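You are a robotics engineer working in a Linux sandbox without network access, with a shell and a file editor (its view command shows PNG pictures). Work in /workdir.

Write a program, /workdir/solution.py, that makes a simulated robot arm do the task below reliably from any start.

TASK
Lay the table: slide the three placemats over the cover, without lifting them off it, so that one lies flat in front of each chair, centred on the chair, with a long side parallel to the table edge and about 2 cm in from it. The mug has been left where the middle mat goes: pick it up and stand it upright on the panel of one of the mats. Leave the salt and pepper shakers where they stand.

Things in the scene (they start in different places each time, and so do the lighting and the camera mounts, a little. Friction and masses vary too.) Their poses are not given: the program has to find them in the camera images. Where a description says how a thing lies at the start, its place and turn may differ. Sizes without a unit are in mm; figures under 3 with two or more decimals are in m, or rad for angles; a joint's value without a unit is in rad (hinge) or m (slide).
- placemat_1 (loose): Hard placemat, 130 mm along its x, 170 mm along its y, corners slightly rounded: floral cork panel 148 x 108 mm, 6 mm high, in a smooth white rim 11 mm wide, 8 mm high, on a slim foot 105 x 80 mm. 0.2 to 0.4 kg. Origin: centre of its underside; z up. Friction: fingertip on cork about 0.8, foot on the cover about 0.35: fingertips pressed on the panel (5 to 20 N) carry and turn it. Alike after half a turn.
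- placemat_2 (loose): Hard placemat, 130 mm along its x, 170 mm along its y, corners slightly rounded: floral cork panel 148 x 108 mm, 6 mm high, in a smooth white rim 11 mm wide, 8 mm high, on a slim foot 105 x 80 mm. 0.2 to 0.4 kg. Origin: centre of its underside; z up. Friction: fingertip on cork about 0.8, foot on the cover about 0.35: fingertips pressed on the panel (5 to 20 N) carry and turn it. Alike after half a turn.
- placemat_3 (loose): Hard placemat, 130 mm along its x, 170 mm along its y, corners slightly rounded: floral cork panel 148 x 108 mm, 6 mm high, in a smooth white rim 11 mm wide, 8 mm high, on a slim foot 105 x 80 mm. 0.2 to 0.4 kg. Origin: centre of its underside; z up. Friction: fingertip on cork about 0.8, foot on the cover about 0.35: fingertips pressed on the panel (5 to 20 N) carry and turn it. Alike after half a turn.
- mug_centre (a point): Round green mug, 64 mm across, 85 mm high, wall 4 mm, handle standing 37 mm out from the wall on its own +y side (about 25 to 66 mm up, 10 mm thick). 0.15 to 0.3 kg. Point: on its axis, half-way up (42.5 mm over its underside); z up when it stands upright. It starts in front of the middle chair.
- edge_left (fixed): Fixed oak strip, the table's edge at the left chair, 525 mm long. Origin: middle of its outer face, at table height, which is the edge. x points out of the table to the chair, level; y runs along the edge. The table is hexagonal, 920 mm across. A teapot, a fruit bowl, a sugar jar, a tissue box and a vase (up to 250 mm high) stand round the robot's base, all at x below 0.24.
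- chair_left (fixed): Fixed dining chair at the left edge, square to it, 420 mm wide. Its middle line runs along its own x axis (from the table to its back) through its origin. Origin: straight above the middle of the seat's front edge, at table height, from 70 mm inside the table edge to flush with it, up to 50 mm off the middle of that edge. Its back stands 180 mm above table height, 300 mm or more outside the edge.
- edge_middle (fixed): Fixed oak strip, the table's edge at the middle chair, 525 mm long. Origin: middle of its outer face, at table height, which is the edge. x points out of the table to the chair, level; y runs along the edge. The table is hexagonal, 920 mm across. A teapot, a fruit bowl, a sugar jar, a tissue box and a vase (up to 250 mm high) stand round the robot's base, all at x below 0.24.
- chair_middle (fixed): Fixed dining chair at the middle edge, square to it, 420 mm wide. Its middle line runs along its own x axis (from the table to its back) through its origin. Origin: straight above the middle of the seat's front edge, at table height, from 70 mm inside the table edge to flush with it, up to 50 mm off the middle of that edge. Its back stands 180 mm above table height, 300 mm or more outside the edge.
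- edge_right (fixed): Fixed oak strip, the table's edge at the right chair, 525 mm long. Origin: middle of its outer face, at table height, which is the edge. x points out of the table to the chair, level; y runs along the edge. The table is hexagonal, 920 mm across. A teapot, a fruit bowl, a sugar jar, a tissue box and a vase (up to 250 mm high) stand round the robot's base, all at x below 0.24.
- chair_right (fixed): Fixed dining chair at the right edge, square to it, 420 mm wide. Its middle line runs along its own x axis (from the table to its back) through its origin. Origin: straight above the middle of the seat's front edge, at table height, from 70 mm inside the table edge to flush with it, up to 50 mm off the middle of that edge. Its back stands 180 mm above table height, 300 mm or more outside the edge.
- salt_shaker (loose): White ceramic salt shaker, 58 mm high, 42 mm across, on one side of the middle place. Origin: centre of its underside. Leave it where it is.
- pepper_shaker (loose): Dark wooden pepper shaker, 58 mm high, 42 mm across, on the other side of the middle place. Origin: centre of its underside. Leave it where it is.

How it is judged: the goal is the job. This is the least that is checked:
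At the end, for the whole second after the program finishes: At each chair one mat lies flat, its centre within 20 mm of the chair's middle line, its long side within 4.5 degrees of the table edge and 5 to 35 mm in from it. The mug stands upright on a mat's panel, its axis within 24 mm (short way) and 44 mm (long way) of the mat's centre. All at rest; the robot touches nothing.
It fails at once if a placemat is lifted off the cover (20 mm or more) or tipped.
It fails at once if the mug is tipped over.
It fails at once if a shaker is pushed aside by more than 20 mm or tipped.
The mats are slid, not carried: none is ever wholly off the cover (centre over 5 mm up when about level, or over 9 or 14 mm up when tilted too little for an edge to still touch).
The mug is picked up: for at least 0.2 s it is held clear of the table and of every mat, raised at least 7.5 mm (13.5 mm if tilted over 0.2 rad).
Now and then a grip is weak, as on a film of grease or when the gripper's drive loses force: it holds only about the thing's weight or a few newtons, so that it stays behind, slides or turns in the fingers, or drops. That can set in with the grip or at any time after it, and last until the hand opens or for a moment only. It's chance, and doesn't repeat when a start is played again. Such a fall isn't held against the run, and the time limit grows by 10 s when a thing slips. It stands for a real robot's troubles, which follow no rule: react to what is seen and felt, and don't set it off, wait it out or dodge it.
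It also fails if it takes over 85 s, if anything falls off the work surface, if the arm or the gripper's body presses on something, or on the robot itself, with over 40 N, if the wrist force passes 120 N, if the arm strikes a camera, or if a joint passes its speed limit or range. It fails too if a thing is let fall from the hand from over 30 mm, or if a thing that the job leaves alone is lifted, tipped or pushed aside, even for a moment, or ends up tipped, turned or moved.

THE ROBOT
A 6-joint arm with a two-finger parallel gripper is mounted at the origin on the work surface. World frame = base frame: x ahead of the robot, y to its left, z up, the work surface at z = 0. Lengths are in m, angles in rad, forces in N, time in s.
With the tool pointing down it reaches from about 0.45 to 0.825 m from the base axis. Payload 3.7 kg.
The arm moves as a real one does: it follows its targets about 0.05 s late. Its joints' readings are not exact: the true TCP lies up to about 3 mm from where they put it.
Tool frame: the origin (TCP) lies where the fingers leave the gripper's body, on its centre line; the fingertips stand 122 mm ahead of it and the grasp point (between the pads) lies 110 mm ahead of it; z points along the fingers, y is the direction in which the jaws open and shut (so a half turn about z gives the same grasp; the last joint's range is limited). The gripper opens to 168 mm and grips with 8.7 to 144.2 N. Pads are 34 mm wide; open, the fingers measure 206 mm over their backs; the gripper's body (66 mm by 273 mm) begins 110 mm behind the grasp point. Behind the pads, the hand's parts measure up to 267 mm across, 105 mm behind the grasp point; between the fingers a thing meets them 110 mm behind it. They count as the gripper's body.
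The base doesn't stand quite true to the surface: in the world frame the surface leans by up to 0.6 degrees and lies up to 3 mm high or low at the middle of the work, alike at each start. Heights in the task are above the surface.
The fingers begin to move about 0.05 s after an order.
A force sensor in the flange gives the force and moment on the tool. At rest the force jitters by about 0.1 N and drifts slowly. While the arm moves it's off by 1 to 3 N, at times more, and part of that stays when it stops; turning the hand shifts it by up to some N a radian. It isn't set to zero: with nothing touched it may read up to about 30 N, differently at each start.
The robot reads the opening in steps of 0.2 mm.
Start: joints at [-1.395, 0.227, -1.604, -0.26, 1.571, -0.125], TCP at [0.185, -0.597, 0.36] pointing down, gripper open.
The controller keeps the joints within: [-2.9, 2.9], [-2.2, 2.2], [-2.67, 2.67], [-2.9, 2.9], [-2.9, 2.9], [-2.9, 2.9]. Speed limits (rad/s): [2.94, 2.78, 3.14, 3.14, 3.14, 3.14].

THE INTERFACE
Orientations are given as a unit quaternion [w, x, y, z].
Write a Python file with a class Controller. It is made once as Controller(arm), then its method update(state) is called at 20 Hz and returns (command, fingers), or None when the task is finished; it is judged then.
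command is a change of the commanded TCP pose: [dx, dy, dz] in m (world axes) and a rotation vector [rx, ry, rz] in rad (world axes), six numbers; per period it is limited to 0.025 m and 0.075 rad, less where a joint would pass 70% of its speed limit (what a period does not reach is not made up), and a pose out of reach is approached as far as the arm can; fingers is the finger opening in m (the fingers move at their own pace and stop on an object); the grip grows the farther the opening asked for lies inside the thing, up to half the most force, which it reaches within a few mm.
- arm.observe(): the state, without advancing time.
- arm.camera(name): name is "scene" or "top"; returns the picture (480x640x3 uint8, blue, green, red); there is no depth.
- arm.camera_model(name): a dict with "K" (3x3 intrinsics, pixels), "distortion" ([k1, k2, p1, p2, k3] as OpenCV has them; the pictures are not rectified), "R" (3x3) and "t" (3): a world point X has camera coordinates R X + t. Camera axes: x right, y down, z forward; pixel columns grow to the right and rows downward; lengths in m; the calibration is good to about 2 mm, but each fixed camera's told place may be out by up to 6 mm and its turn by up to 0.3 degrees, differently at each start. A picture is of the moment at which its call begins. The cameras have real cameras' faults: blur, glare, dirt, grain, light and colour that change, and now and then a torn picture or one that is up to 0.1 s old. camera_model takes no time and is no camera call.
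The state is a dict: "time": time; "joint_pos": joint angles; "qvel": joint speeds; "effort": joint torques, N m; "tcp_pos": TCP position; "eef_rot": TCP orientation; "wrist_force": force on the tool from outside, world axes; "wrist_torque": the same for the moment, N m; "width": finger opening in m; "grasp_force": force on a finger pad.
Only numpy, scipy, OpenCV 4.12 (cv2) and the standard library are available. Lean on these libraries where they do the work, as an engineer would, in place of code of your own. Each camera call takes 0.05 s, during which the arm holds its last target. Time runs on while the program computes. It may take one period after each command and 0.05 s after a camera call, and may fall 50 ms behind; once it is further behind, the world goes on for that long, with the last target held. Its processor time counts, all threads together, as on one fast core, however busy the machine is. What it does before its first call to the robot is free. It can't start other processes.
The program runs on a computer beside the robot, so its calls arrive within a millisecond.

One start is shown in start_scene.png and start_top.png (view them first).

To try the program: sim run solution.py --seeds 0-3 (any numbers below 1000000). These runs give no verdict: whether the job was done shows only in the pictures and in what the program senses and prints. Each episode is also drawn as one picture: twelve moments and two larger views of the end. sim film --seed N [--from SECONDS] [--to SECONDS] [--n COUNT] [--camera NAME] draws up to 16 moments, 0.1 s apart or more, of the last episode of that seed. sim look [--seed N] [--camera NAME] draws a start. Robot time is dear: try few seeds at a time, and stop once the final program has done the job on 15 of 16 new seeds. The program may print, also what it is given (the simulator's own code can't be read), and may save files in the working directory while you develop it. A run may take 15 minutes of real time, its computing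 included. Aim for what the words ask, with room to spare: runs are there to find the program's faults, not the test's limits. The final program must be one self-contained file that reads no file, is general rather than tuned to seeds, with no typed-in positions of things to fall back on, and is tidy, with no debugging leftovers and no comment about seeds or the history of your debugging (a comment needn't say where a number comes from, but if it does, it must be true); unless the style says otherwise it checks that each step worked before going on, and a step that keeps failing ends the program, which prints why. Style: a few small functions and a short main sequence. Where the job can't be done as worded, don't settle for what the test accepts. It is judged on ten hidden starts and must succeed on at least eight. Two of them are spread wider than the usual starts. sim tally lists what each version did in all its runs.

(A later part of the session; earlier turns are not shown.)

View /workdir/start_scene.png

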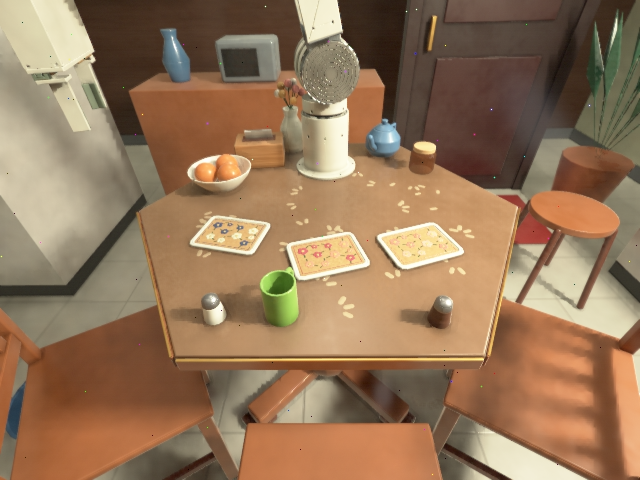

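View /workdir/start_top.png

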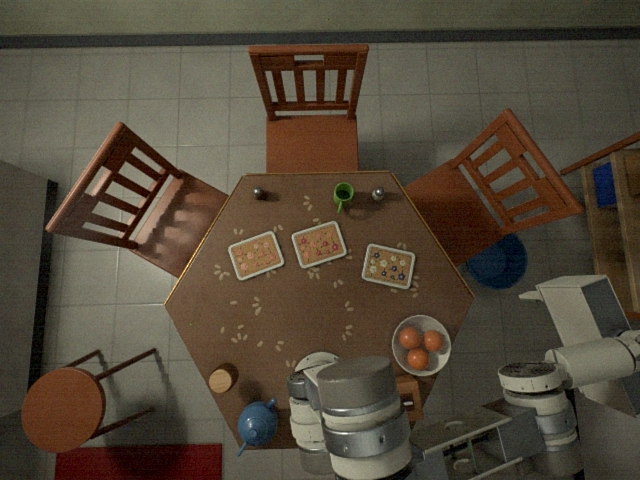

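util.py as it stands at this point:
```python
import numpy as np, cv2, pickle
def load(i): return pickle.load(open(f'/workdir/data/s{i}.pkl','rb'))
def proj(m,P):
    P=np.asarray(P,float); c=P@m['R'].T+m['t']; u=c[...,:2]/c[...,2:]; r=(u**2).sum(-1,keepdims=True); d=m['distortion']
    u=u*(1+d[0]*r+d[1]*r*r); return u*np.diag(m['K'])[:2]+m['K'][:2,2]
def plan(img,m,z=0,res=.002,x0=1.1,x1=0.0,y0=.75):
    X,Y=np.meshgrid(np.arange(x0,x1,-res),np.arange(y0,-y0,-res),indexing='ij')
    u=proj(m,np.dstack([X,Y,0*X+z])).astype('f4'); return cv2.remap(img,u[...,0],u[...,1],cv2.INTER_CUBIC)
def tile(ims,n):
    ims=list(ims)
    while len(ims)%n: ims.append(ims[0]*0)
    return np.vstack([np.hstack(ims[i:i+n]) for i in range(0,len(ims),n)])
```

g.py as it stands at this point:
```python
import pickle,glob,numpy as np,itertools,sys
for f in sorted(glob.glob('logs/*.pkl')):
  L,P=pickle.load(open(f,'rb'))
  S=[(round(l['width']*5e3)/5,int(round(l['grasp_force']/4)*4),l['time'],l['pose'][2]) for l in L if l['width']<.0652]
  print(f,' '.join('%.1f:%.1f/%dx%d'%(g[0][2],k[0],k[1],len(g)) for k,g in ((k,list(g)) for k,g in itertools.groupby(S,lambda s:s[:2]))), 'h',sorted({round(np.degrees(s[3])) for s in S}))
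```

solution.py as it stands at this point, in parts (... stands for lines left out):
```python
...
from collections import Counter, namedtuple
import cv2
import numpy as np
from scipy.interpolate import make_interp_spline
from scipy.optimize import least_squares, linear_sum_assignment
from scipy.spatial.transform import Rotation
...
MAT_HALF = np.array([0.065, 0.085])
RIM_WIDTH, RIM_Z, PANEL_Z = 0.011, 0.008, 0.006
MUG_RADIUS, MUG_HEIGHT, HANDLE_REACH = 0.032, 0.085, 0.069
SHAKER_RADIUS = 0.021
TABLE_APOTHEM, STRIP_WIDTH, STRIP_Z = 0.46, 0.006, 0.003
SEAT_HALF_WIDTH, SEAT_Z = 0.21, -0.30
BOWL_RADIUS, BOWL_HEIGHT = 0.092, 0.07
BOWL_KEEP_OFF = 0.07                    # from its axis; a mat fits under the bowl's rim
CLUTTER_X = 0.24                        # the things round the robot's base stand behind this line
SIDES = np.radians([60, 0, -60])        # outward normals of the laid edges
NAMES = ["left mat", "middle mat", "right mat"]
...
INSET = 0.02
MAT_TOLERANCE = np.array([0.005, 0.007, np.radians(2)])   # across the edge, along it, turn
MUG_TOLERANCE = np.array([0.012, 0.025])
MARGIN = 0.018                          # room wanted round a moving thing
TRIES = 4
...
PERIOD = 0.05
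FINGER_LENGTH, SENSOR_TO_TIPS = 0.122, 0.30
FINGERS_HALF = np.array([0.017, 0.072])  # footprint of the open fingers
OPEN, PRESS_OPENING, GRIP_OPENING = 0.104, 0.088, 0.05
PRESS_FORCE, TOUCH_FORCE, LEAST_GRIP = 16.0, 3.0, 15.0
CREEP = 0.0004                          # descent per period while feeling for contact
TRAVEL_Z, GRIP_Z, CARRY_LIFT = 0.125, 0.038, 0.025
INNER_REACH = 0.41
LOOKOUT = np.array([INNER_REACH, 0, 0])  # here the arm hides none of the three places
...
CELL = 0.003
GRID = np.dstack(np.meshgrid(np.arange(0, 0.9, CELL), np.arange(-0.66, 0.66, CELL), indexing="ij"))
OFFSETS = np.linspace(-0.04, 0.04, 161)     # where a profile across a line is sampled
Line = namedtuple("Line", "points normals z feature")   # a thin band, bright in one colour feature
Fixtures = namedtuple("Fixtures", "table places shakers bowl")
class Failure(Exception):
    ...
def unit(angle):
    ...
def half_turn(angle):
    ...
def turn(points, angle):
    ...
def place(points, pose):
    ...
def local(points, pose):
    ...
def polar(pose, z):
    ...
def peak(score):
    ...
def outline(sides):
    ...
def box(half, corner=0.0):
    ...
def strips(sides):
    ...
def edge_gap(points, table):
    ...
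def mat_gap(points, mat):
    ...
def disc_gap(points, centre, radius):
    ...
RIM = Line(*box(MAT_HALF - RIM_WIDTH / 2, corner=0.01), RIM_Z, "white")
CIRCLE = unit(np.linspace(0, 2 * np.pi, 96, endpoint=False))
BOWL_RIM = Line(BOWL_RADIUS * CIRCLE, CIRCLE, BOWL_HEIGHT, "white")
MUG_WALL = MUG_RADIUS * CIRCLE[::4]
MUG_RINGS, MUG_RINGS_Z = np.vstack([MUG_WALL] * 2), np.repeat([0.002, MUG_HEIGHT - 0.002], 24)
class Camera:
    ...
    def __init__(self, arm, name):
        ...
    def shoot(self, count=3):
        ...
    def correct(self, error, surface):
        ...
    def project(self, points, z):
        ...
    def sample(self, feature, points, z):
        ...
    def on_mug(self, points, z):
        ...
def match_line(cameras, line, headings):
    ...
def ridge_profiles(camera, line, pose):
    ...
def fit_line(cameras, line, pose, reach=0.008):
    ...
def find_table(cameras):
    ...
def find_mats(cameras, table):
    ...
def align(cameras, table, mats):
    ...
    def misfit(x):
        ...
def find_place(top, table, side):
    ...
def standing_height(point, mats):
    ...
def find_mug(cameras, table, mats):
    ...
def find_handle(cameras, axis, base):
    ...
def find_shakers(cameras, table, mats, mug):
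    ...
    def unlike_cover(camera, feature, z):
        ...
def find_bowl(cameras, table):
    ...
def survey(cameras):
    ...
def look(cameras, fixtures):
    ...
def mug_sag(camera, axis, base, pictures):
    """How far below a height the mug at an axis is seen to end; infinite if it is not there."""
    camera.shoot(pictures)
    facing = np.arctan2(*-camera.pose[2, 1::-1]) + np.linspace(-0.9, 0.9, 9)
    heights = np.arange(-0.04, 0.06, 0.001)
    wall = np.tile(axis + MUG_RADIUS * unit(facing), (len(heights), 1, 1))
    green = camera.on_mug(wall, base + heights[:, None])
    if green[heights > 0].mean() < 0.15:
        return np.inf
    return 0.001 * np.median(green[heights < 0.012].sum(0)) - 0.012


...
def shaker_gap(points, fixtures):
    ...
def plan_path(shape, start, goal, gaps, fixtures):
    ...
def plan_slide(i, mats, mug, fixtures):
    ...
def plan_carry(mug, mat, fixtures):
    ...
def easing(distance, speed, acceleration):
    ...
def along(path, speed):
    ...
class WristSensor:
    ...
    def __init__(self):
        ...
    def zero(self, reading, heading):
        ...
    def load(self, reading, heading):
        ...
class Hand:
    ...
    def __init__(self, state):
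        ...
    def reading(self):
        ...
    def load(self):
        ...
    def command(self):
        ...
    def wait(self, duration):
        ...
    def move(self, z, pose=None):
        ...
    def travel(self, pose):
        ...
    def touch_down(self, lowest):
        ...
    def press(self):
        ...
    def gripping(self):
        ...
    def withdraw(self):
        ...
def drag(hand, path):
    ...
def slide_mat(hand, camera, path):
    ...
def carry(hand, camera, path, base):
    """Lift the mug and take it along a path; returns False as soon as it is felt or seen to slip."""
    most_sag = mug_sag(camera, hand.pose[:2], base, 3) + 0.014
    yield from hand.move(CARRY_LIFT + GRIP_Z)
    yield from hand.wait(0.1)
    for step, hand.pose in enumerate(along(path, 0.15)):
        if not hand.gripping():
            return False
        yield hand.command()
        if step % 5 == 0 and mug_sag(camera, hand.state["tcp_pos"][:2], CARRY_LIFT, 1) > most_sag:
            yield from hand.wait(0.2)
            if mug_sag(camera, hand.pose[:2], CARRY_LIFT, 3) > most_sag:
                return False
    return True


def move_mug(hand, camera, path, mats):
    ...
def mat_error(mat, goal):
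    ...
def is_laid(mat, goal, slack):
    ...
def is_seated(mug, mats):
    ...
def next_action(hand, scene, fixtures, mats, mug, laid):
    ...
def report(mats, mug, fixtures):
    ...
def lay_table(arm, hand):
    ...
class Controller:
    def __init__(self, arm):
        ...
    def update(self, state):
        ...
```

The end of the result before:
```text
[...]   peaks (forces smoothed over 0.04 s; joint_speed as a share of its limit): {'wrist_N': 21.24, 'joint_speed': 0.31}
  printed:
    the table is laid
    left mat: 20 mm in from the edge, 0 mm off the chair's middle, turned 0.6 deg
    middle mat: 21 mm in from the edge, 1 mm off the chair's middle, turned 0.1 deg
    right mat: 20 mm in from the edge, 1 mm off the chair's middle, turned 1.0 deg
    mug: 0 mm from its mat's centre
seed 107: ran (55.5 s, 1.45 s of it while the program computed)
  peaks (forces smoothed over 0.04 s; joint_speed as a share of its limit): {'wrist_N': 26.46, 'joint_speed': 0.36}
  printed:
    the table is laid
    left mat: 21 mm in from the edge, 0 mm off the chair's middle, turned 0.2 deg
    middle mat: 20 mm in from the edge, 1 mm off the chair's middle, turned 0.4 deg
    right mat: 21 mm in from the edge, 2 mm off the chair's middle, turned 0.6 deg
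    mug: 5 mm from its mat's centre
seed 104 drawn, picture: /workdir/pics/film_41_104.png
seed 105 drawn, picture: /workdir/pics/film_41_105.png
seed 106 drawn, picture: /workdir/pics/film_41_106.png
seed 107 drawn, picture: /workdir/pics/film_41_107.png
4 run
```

```bash
cd /workdir; cp pics/film_41_105.png pics/first105.png; sim run dbg.py --seeds 105
```

View /workdir/pics/film_41_105.png

```text
seed 105: ran (66.43 s, 2.02 s of it while the program computed)
  peaks (forces smoothed over 0.04 s; joint_speed as a share of its limit): {'wrist_N': 27.56, 'joint_speed': 0.32}
  printed:
    id 65596
    0.0 [-80.3  36.7 -75.7] [-215.   -61.1   12.1] [-84.1 -85.1  57.9] mug [235.  -19.4] 120.0
       -> right mat
         touch True 1.2 tilt [0. 0. 0.]
         trim 11.1 [-7.2  0.9  0.9] 0.82
         trim 12.0 [-0.7  1.  -0.5] 0.83
    15.2 [-80.4  36.8 -75.7] [-214.8  -61.3   12.1] [-0.7  0.1  0.1] mug [234.7 -18.8] 120.0
       -> left mat
         touch True 2.8 tilt [-9.5  9.6  0. ]
         trim 24.8 [ 2.2 -8.3  0. ] 0.83
         trim 25.8 [ 0.8 -1.   0. ] 0.83
    29.1 [ 0.8  0.9 -0.5] [-214.8  -60.9   12.3] [-0.7  0.1  0.1] mug [234.6 -20.2] 120.0
       -> mug
    [4] 1 3 3 3 2 2 4 6 3 5 -5 inf [inf] the mug slipped
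         touch True 47.4 tilt [-4.6 11.3  0. ]
    42.2 [ 0.8  0.9 -0.5] [-214.8  -61.3   12.3] [-1.   0.5  0.6] mug [-33.6  61.1] 120.0
       -> middle mat
         touch True 1.2 tilt [-4.6 11.3  0. ]
         trim 50.4 [-1.3 -1.5  0.8] 0.91
    52.9 [ 0.8  0.9 -0.5] [-2.5 -1.3  0.1] [-1.   0.5  0.6] mug [-33.8  61. ] 120.0
       -> mug
    [inf] inf inf inf inf inf inf      touch True 43.0 tilt [-0.4 12.3  0. ]
    64.6 [ 0.8  0.9 -0.5] [-2.5 -1.3  0.1] [-0.6 -0.3  0.2] mug [-1.   7.7] 120.0
    the table is laid
    left mat: 19 mm in from the edge, 1 mm off the chair's middle, turned 0.5 deg
    middle mat: 23 mm in from the edge, 1 mm off the chair's middle, turned 0.1 deg
    right mat: 21 mm in from the edge, 0 mm off the chair's middle, turned 0.2 deg
    mug: 8 mm from its mat's centre
seed 105 drawn, picture: /workdir/pics/film_42_105.png
1 run
```

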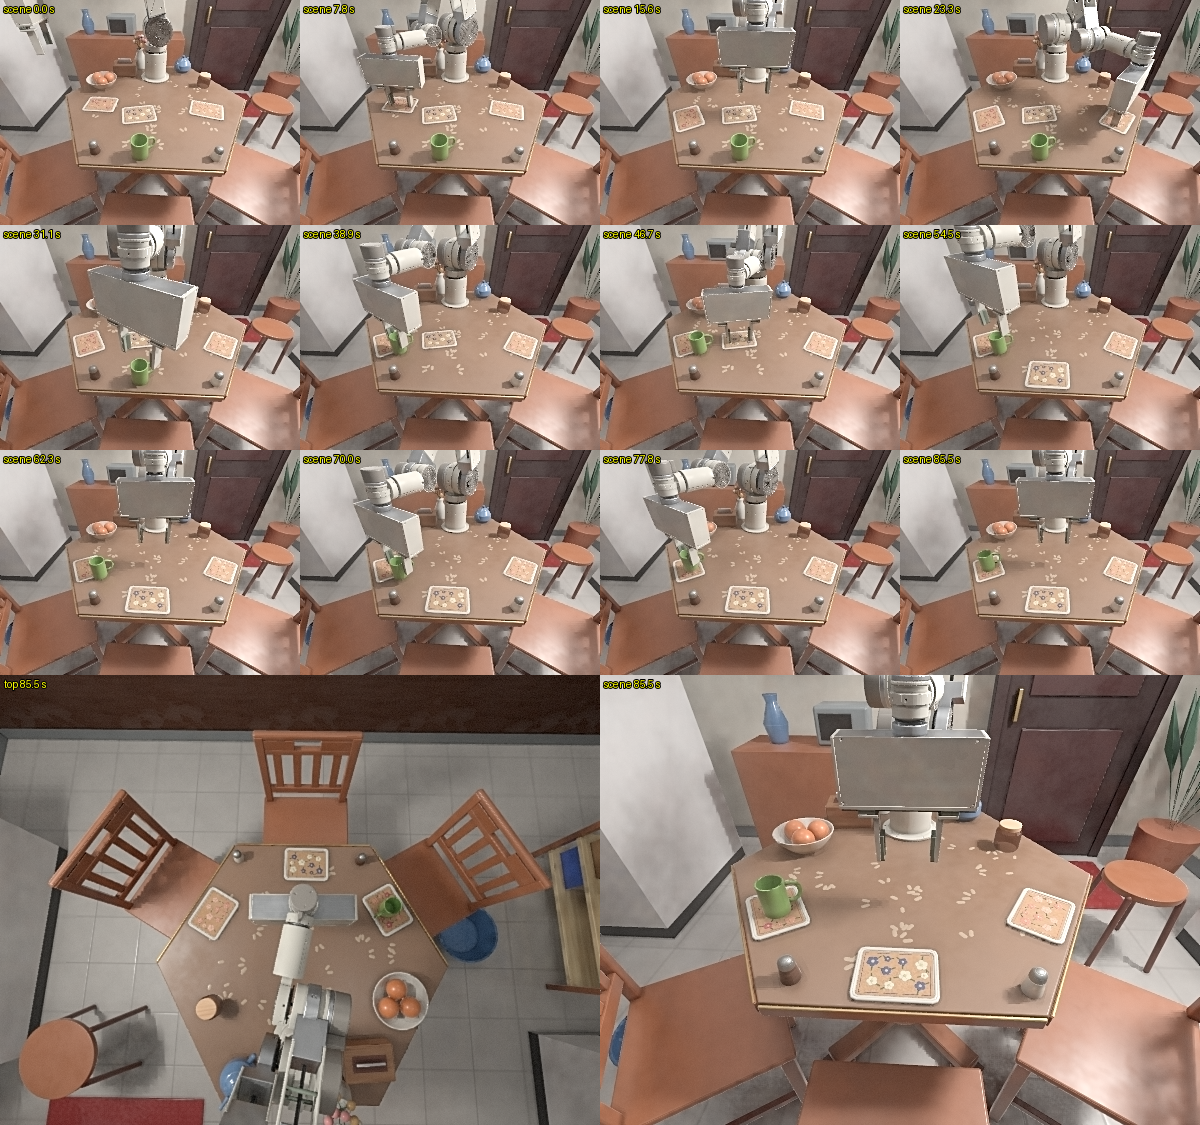

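```bash
cd /workdir; python3 - <<'E'
import pickle,numpy as np,cv2
from util import tile
L,P=pickle.load(open('logs/65596.pkl','rb'))
def rgb(f):
    b=f['white'].astype('f4'); r=b-f['grey']; g=r-f['red']; return (np.exp(np.dstack([b,g,r]))-20).clip(0,255).astype('u1')
S=[p for p in P if p[0]=='scene' and 29<p[1]<60]; print([p[1] for p in S])
ims=[cv2.resize(rgb(p[3])[150:370,120:340],None,fx=2,fy=2) for p in S]
G=[cv2.cvtColor(cv2.resize((p[3]['green'].astype('f4')[150:370,120:340]*200+40).clip(0,255).astype('u1'),None,fx=2,fy=2),8) for p in S]
cv2.imwrite('pics/v.png',tile(ims+G,len(S)))
E
```

View /workdir/pics/v.png

```text
[29.1167, 32.725, 36.975, 42.225, 50.4167, 52.9167, 56.3917]
```

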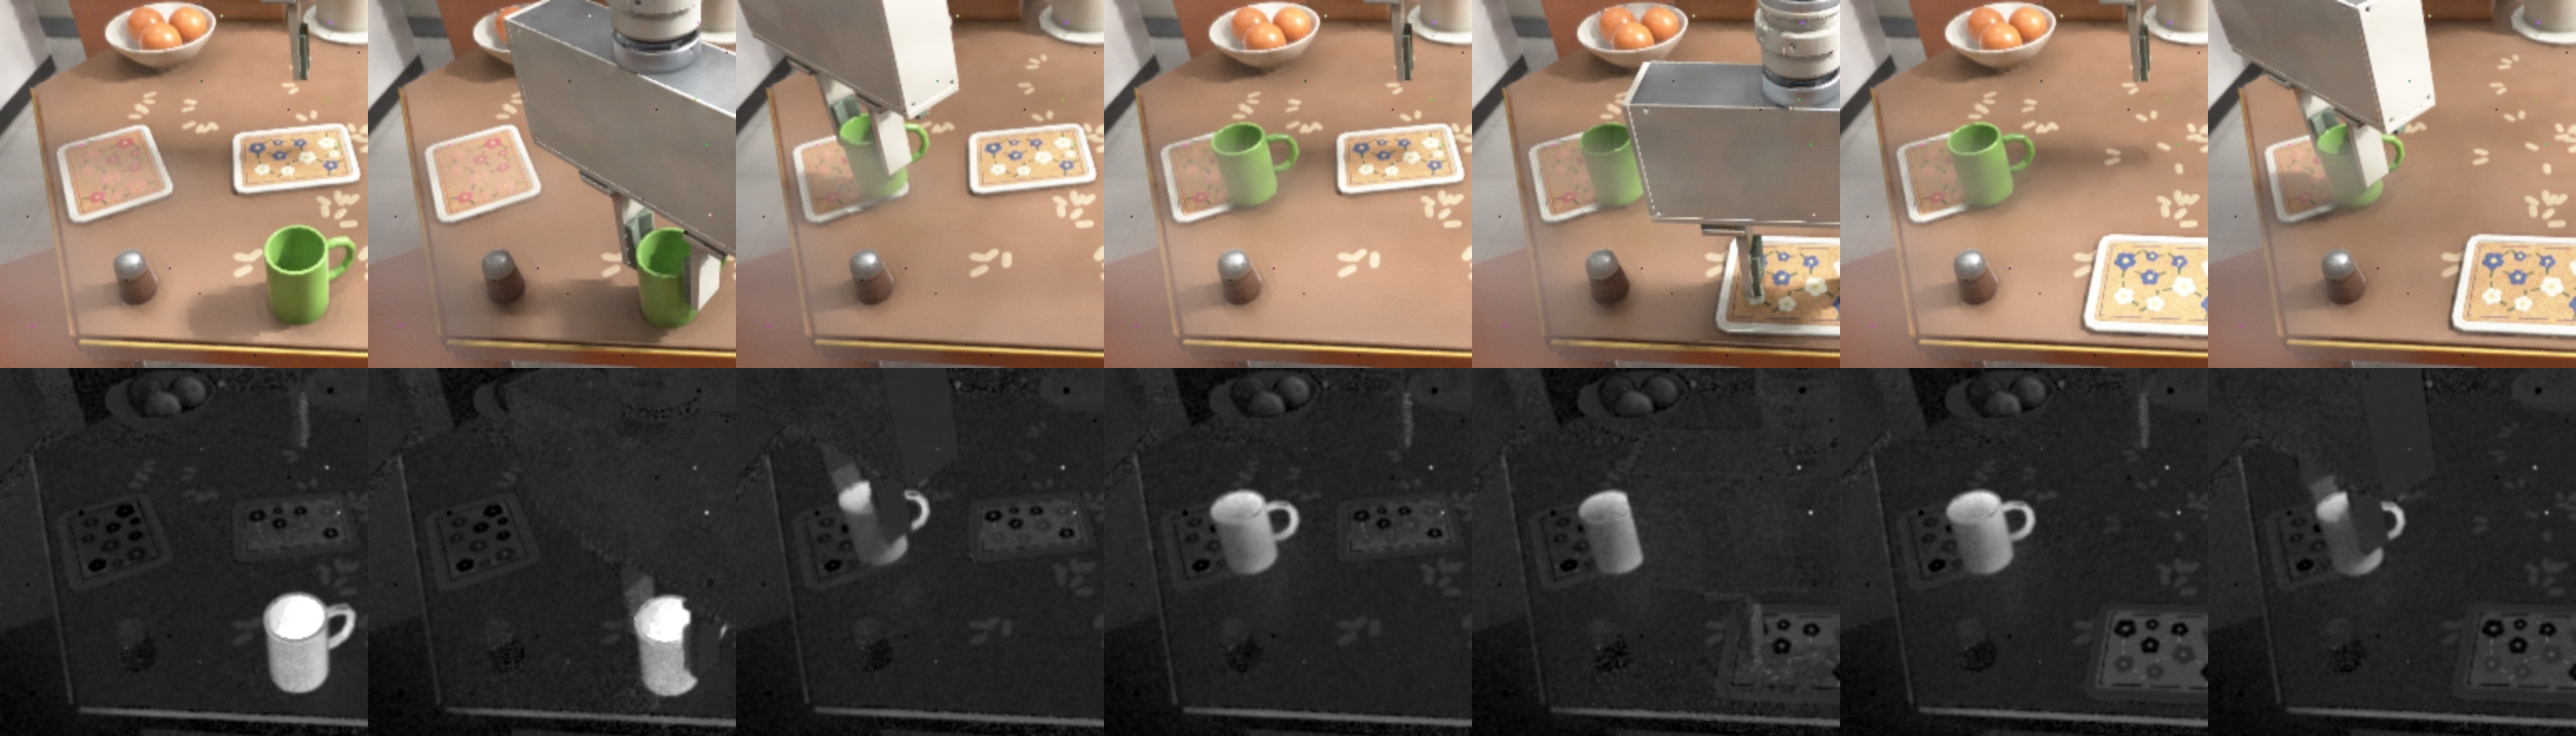

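```bash
cd /workdir; python3 - <<'E'
s=open('solution.py').read()
def rep(a,b):
    global s
    assert s.count(a)==1,a
    s=s.replace(a,b)
rep('''is seen to end; infinite if it is not there."""''','''is seen to end; zero if it cannot be seen."""''')
rep('''    green = camera.on_mug(wall, base + heights[:, None])
    if green[heights > 0].mean() < 0.15:
        return np.inf
    return 0.001 * np.median(green[heights < 0.012].sum(0)) - 0.012
''','''    green = camera.sample("green", wall, base + heights[:, None])
    level = np.percentile(green, 90)    # taken here, as glare and dirt can make the mug paler
    if level < 0.2:
        return 0.0
    return 0.001 * np.median((green[heights < 0.012] > level / 2).sum(0)) - 0.012
''')
rep("most_sag = mug_sag(camera, hand.pose[:2], base, 3) + 0.014","most_sag = max(mug_sag(camera, hand.pose[:2], base, 3), -0.003) + 0.015")
open('solution.py','w').write(s)
E
cat solution.py dbg_tail.py > dbg.py; sim run dbg.py --seeds 105 | grep -vE 'trim|^ +[0-9.]+ \[.*mug'; (cat solution.py dbg_tail.py slip_tail.py; echo 'WHEN=18;BACK=999') > slip.py; sim run slip.py --seeds 10 | grep -vE 'trim|^ +[0-9.]+ \[.*mug'
```

```text
seed 105: ran (55.29 s, 1.74 s of it while the program computed)
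  peaks (forces smoothed over 0.04 s; joint_speed as a share of its limit): {'wrist_N': 27.52, 'joint_speed': 0.32}
  printed:
    id 65596
       -> right mat
         touch True 1.2 tilt [0. 0. 0.]
       -> left mat
         touch True 2.8 tilt [-9.5  9.6  0. ]
       -> mug
    [3] 1 3 3 2 2 3 3 3 3 3 4 0 0 0 -2      touch True 45.4 tilt [-4.6 10.8  0. ]
       -> middle mat
         touch True 1.2 tilt [-4.6 10.8  0. ]
    the table is laid
    left mat: 19 mm in from the edge, 1 mm off the chair's middle, turned 0.5 deg
    middle mat: 22 mm in from the edge, 1 mm off the chair's middle, turned 0.5 deg
    right mat: 21 mm in from the edge, 0 mm off the chair's middle, turned 0.2 deg
    mug: 7 mm from its mat's centre
seed 105 drawn, picture: /workdir/pics/film_43_105.png
1 run
seed 10: ran (67.83 s, 2.08 s of it while the program computed)
  peaks (forces smoothed over 0.04 s; joint_speed as a share of its limit): {'wrist_N': 23.73, 'joint_speed': 0.32}
  printed:
    id 50449
       -> right mat
         touch True 1.2 tilt [0. 0. 0.]
       -> left mat
         touch True 2.4 tilt [-9.1  9.6  0. ]
       -> mug
    [-2] -5 -3 LOOSEN 33.5167
    23 [31] carry end 33.9667
    the mug slipped
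         touch False 29.8 tilt [-7.  12.6  0. ]
    did not feel the mug touch down
       -> mug
    [-4] -4 -2 -3 -2 -2 -1 -1 1 1 0 0 1 1 carry end 49.025
         touch True 47.4 tilt [-7.  12.6  0. ]
       -> middle mat
         touch True 0.8 tilt [-7.  12.6  0. ]
    the table is laid
    left mat: 20 mm in from the edge, 1 mm off the chair's middle, turned 0.6 deg
    middle mat: 19 mm in from the edge, 0 mm off the chair's middle, turned 0.4 deg
    right mat: 20 mm in from the edge, 1 mm off the chair's middle, turned 1.2 deg
    mug: 2 mm from its mat's centre
seed 10 drawn, picture: /workdir/pics/film_44_10.png
1 run
```

```bash
cd /workdir; md5sum solution.py; for r in 200-203 204-207; do sim run solution.py --seeds $r; done | sed "s/ in from the edge//; s/ off the chair's middle//; s/peaks.*: {/{/" | grep -vE 'printed|run$' | tr -s ' ' | tr '\n' '|' | sed 's/|seed/\nseed/g'
```

```text
623c4823954daffb04545f8440798514  solution.py
seed 200: ran (54.61 s, 1.66 s of it while the program computed)| {'wrist_N': 23.56, 'joint_speed': 0.36}| the table is laid| left mat: 21 mm, 1 mm, turned 0.6 deg| middle mat: 21 mm, 1 mm, turned 0.6 deg| right mat: 19 mm, 0 mm, turned 0.5 deg| mug: 1 mm from its mat's centre
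seed 201: ran (57.16 s, 1.66 s of it while the program computed)| {'wrist_N': 25.72, 'joint_speed': 0.37}| the table is laid| left mat: 20 mm, 0 mm, turned 0.9 deg| middle mat: 20 mm, 0 mm, turned 0.2 deg| right mat: 20 mm, 2 mm, turned 0.4 deg| mug: 3 mm from its mat's centre
seed 202: ran (53.74 s, 1.79 s of it while the program computed)| {'wrist_N': 21.37, 'joint_speed': 0.31}| the table is laid| left mat: 21 mm, 0 mm, turned 0.9 deg| middle mat: 21 mm, 1 mm, turned 0.0 deg| right mat: 20 mm, 0 mm, turned 0.6 deg| mug: 4 mm from its mat's centre
seed 203: ran (55.68 s, 1.73 s of it while the program computed)| {'wrist_N': 19.61, 'joint_speed': 0.4}| the table is laid| left mat: 20 mm, 2 mm, turned 0.7 deg| middle mat: 21 mm, 1 mm, turned 0.5 deg| right mat: 21 mm, 2 mm, turned 1.1 deg| mug: 3 mm from its mat's centre
seed 200 drawn, picture: /workdir/pics/film_48_200.png
seed 201 drawn, picture: /workdir/pics/film_48_201.png
seed 202 drawn, picture: /workdir/pics/film_48_202.png
seed 203 drawn, picture: /workdir/pics/film_48_203.png
seed 204: ran (52.41 s, 1.46 s of it while the program computed)| {'wrist_N': 20.54, 'joint_speed': 0.35}| the table is laid| left mat: 20 mm, 2 mm, turned 0.0 deg| middle mat: 21 mm, 2 mm, turned 0.5 deg| right mat: 21 mm, 2 mm, turned 1.1 deg| mug: 2 mm from its mat's centre
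seed 205: ran (55.02 s, 1.62 s of it while the program computed)| {'wrist_N': 29.41, 'joint_speed': 0.39}| the table is laid| left mat: 20 mm, 1 mm, turned 0.7 deg| middle mat: 21 mm, 2 mm, turned 0.6 deg| right mat: 21 mm, 0 mm, turned 0.9 deg| mug: 1 mm from its mat's centre
seed 206: ran (55.13 s, 1.52 s of it while the program computed)| {'wrist_N': 26.05, 'joint_speed': 0.33}| the table is laid| left mat: 22 mm, 0 mm, turned 0.6 deg| middle mat: 20 mm, 0 mm, turned 0.1 deg| right mat: 21 mm, 1 mm, turned 0.5 deg| mug: 5 mm from its mat's centre
seed 207: ran (54.11 s, 1.46 s of it while the program computed)| {'wrist_N': 23.63, 'joint_speed': 0.38}| the table is laid| left mat: 19 mm, 3 mm, turned 0.5 deg| middle mat: 20 mm, 0 mm, turned 0.1 deg| right mat: 22 mm, 2 mm, turned 0.8 deg| mug: 2 mm from its mat's centre
seed 204 drawn, picture: /workdir/pics/film_52_204.png
seed 205 drawn, picture: /workdir/pics/film_52_205.png
seed 206 drawn, picture: /workdir/pics/film_52_206.png
seed 207 drawn, picture: /workdir/pics/film_52_207.png|
```

```bash
cd /workdir; for r in 208-211 212-215; do sim run solution.py --seeds $r; done | sed "s/ in from the edge//; s/ off the chair's middle//; s/peaks.*: {/{/" | grep -vE 'printed|run$|drawn' | tr -s ' ' | tr '\n' '|' | sed 's/|seed/\nseed/g'; python3 - <<'E'
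import cv2,glob,numpy as np
from util import tile
for j in (0,1):
  ims=[]
  for s in range(200+8*j,208+8*j):
    im=cv2.imread(glob.glob(f'pics/film_*_{s}.png')[0]); ims.append(np.hstack([cv2.resize(im[:225,:300],(480,360)),cv2.resize(im[705:1005,100:500],(480,360)),cv2.resize(im[675:,600:],(480,360))]))
  cv2.imwrite(f'pics/end{j}.png',tile(ims,2))
E
```

View /workdir/pics/end0.png

View /workdir/pics/end1.png

```text
seed 208: ran (55.33 s, 1.68 s of it while the program computed)| {'wrist_N': 25.03, 'joint_speed': 0.35}| the table is laid| left mat: 21 mm, 2 mm, turned 0.5 deg| middle mat: 19 mm, 1 mm, turned 0.6 deg| right mat: 21 mm, 0 mm, turned 0.5 deg| mug: 4 mm from its mat's centre
seed 209: ran (51.33 s, 1.38 s of it while the program computed)| {'wrist_N': 22.46, 'joint_speed': 0.35}| the table is laid| left mat: 21 mm, 1 mm, turned 0.6 deg| middle mat: 21 mm, 0 mm, turned 0.3 deg| right mat: 21 mm, 1 mm, turned 1.1 deg| mug: 3 mm from its mat's centre
seed 210: ran (54.31 s, 1.81 s of it while the program computed)| {'wrist_N': 21.11, 'joint_speed': 0.31}| the table is laid| left mat: 22 mm, 2 mm, turned 1.3 deg| middle mat: 20 mm, 2 mm, turned 0.2 deg| right mat: 20 mm, 1 mm, turned 0.9 deg| mug: 2 mm from its mat's centre
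seed 211: ran (70.68 s, 2.27 s of it while the program computed)| {'wrist_N': 19.31, 'joint_speed': 0.33}| no firm grip on the mug| no firm grip on the mug| no firm grip on the mug| stopped: the mug is not in place after 4 tries
seed 212: ran (55.76 s, 1.61 s of it while the program computed)| {'wrist_N': 18.96, 'joint_speed': 0.36}| the table is laid| left mat: 20 mm, 0 mm, turned 0.3 deg| middle mat: 20 mm, 1 mm, turned 0.5 deg| right mat: 21 mm, 0 mm, turned 1.0 deg| mug: 0 mm from its mat's centre
seed 213: ran (53.91 s, 1.71 s of it while the program computed)| {'wrist_N': 23.02, 'joint_speed': 0.32}| the table is laid| left mat: 20 mm, 0 mm, turned 0.3 deg| middle mat: 22 mm, 2 mm, turned 0.0 deg| right mat: 21 mm, 1 mm, turned 0.2 deg| mug: 1 mm from its mat's centre
seed 214: ran (55.43 s, 1.68 s of it while the program computed)| {'wrist_N': 25.65, 'joint_speed': 0.36}| the table is laid| left mat: 21 mm, 1 mm, turned 0.7 deg| middle mat: 22 mm, 1 mm, turned 0.7 deg| right mat: 21 mm, 2 mm, turned 1.0 deg| mug: 1 mm from its mat's centre
seed 215: ran (56.35 s, 1.45 s of it while the program computed)| {'wrist_N': 25.74, 'joint_speed': 0.31}| the table is laid| left mat: 20 mm, 0 mm, turned 0.0 deg| middle mat: 20 mm, 0 mm, turned 0.6 deg| right mat: 21 mm, 0 mm, turned 0.6 deg| mug: 7 mm from its mat's centre|
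```

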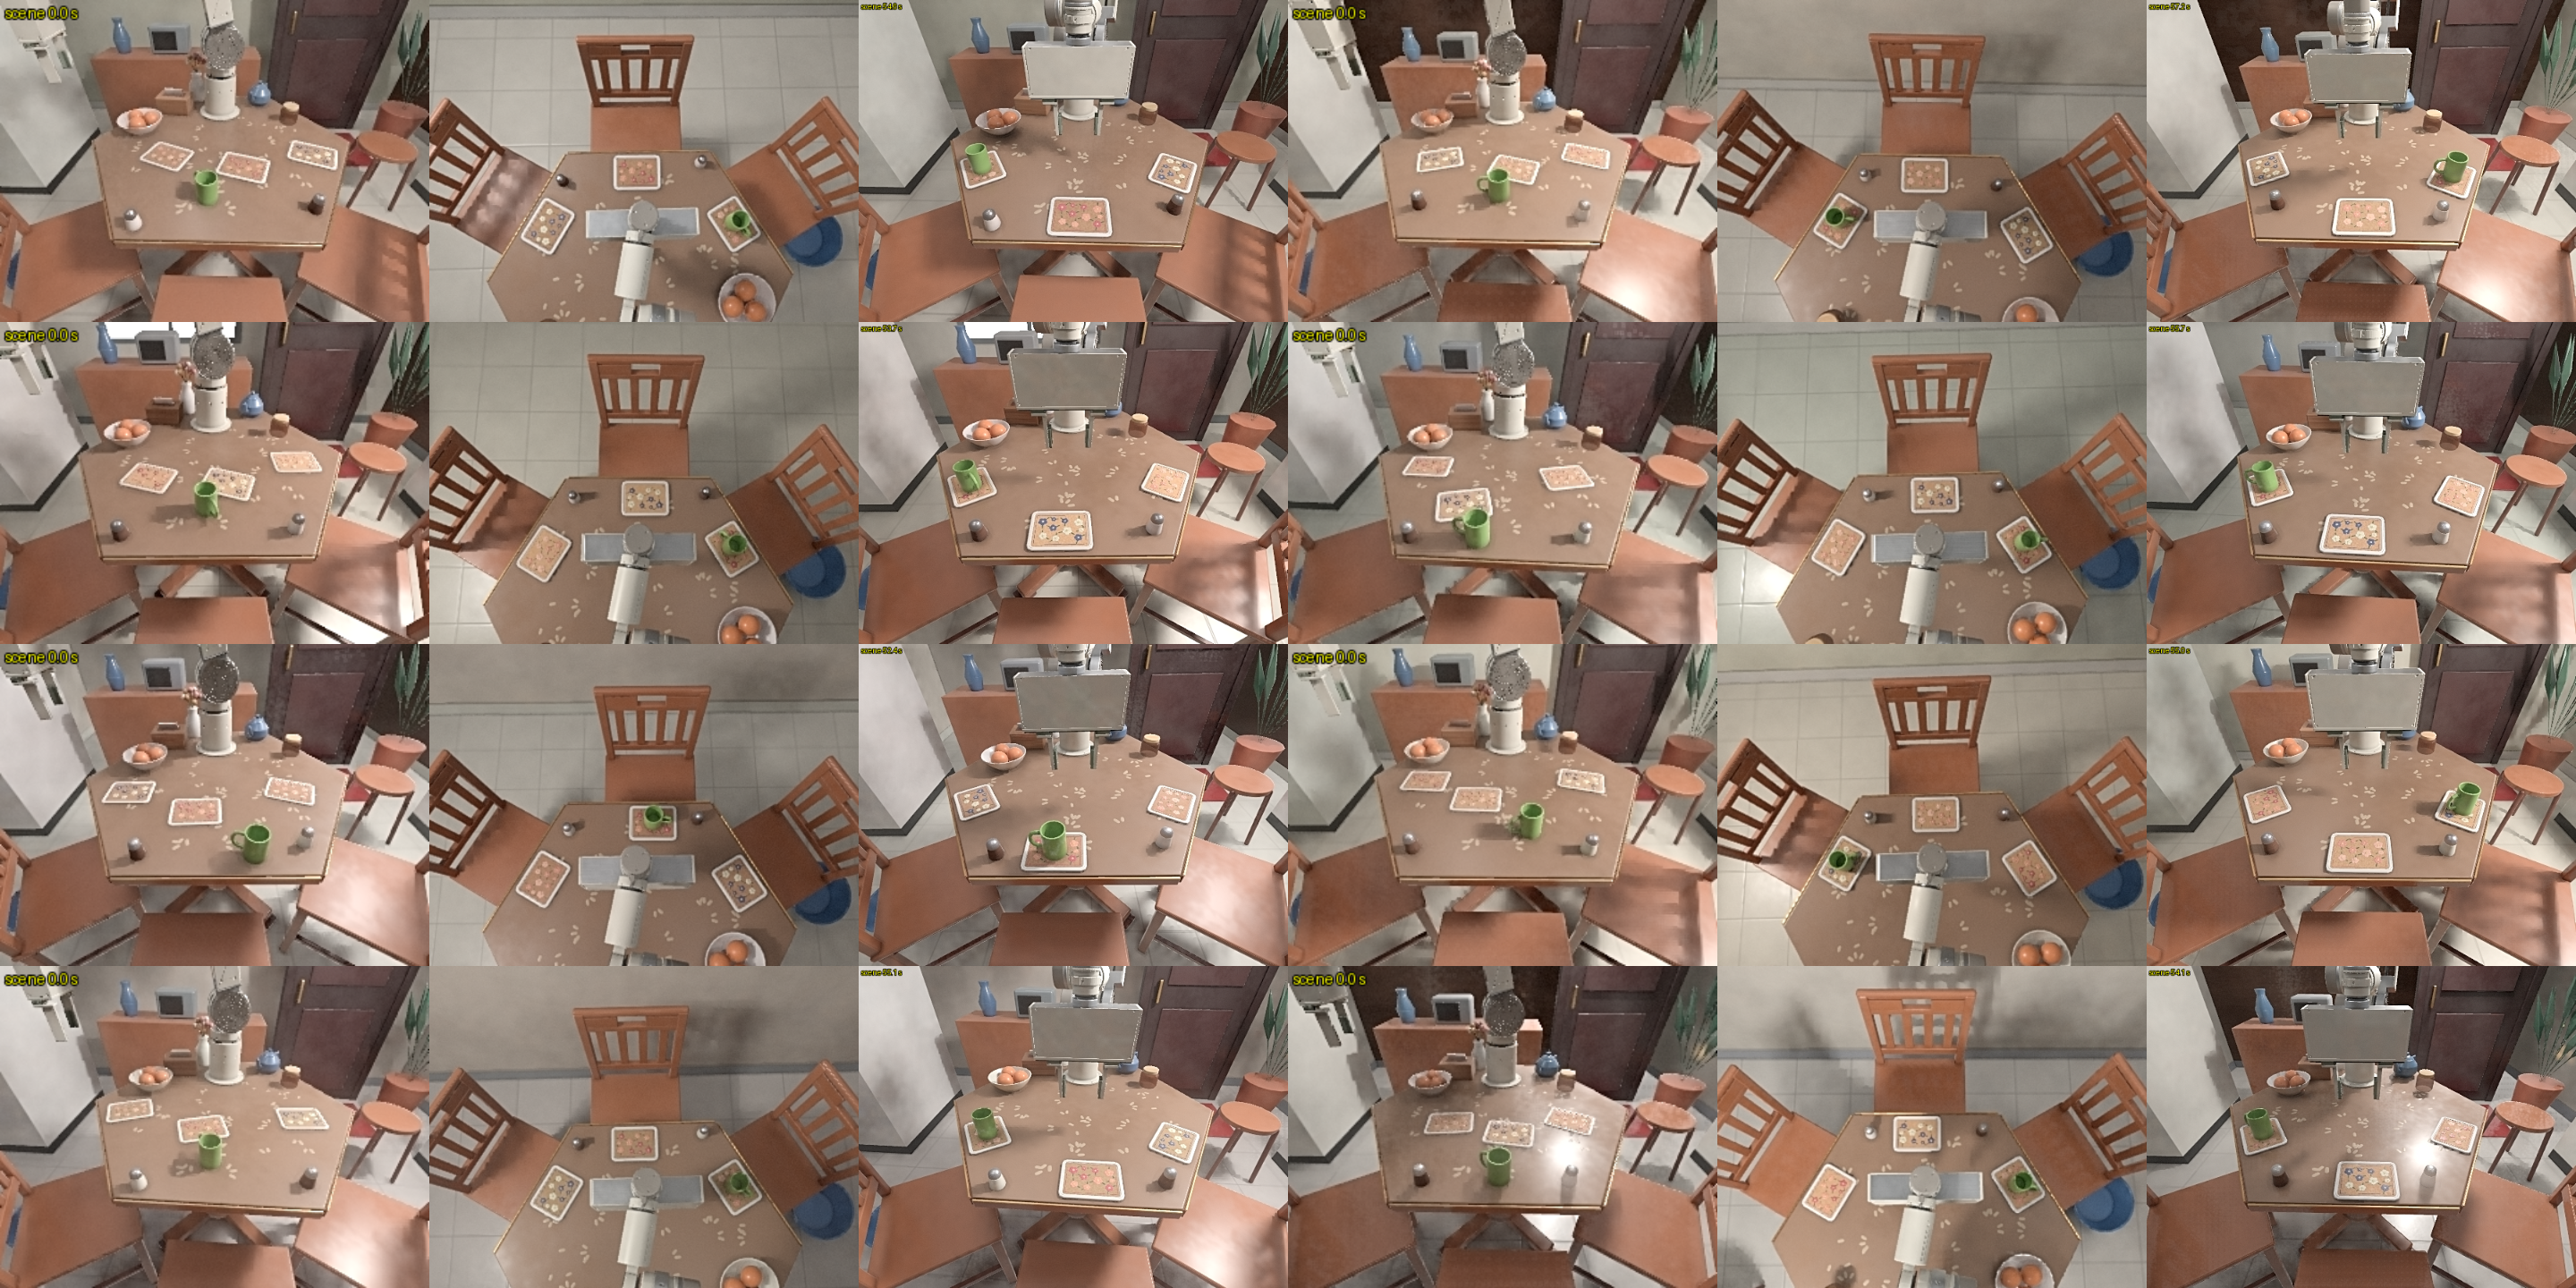

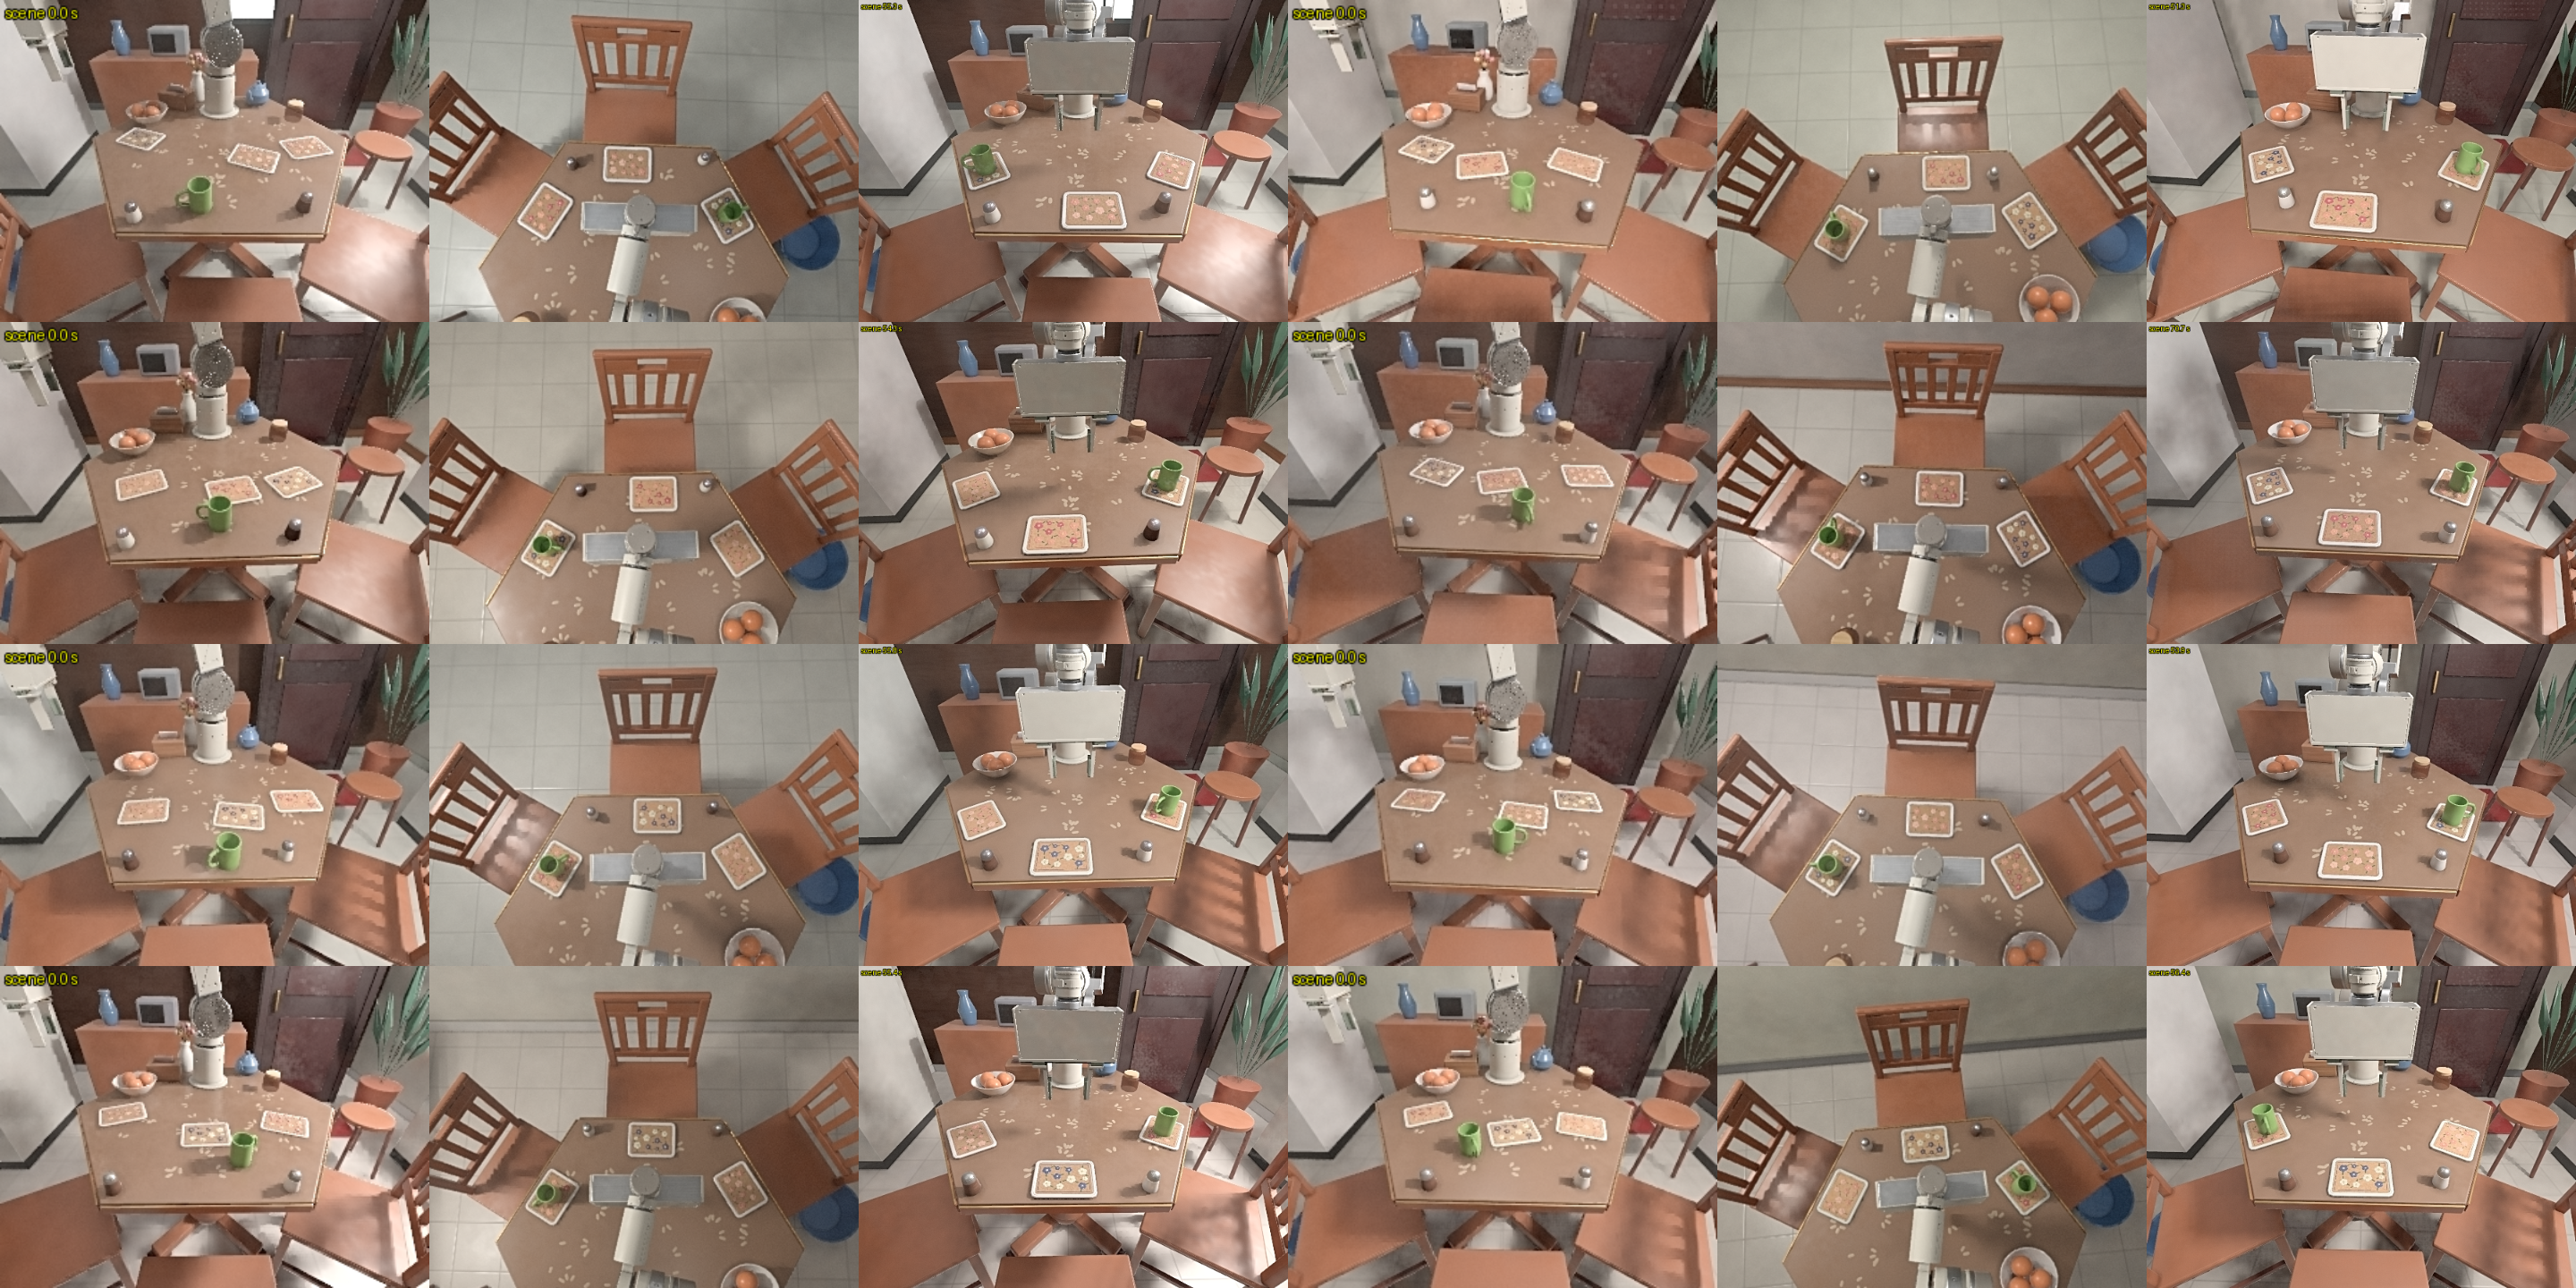

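```bash
cd /workdir; sim film --seed 211 --from 29 --to 60 --n 16;  sim run dbg.py --seeds 211 | grep -v trim; python3 g.py | grep -f <(ls -t logs | head -1)
```

```text
picture: /workdir/pics/part_3_211.png
seed 211: ran (71.17 s, 2.32 s of it while the program computed)
  peaks (forces smoothed over 0.04 s; joint_speed as a share of its limit): {'wrist_N': 19.9, 'joint_speed': 0.35}
  printed:
    id 69477
    0.0 [-47.9  44.5 -59.1] [-212.7   17.7   13.7] [-104.9  -33.3   38.2] mug [168.8  28. ] 20.0
       -> right mat
         touch True 1.2 tilt [0. 0. 0.]
    13.3 [-47.7  44.6 -59.1] [-212.1   18.    13.7] [-2.1 -1.5  0.9] mug [168.3  28.3] 20.0
       -> left mat
         touch True 2.4 tilt [-9.9  6.8  0. ]
    25.6 [-2.2  4.2 -0.5] [-212.3   18.    13.9] [-2.1 -1.5  0.9] mug [169.   27.3] 20.0
       -> mug
    [-5] -6 -3 -3 -2 -2 -1 -3 -3 -3 -2 -3 -2 -2      touch True 47.0 tilt [-5.4  6.5  0. ]
    38.6 [-2.4  4.1 -0.5] [-212.1   18.    13.7] [-2.1 -1.5  0.9] mug [-5.6 48.7] 12.0
       -> middle mat
         touch True 1.6 tilt [-5.4  6.5  0. ]
    48.9 [-2.4  4.1 -0.5] [-2.4 -0.2 -0.3] [-2.1 -1.5  0.9] mug [-5.6 48.9] 12.0
       -> mug
    no firm grip on the mug
    55.6 [-2.2  4.2 -0.3] [-2.4 -0.2 -0.3] [-2.1 -1.5  0.9] mug [ 0.9 49.1] 12.0
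       -> mug
    no firm grip on the mug
    62.3 [-2.1  4.  -0.7] [-2.4 -0.2 -0.5] [-2.1 -1.5  1.1] mug [ 6.5 49.1] 308.0
       -> mug
    no firm grip on the mug
    69.3 [-2.3  3.9 -0.5] [-2.4 -0.2 -0.3] [-2.4 -1.5  0.9] mug [ 7.4 49.5] 304.0
       -> mug
    stopped: the mug is not in place after 4 tries
seed 211 drawn, picture: /workdir/pics/film_61_211.png
1 run
logs/69477.pkl 28.7:64.2/60x1 28.7:63.8/72x124 52.4:64.0/0x1 52.4:56.2/0x1 52.5:52.2/0x1 52.5:50.8/0x1 52.6:50.2/0x1 52.6:53.6/0x1 52.7:59.8/0x1 59.1:64.0/0x1 59.1:56.2/0x1 59.2:52.2/0x1 59.2:50.8/0x1 59.3:50.2/0x1 59.3:53.6/0x1 59.4:59.8/0x1 66.0:63.8/0x1 66.0:56.2/0x1 66.1:52.2/0x1 66.1:50.8/0x1 66.2:50.2/0x1 66.2:53.6/0x1 66.3:59.8/0x1 h [-26, 3]
```

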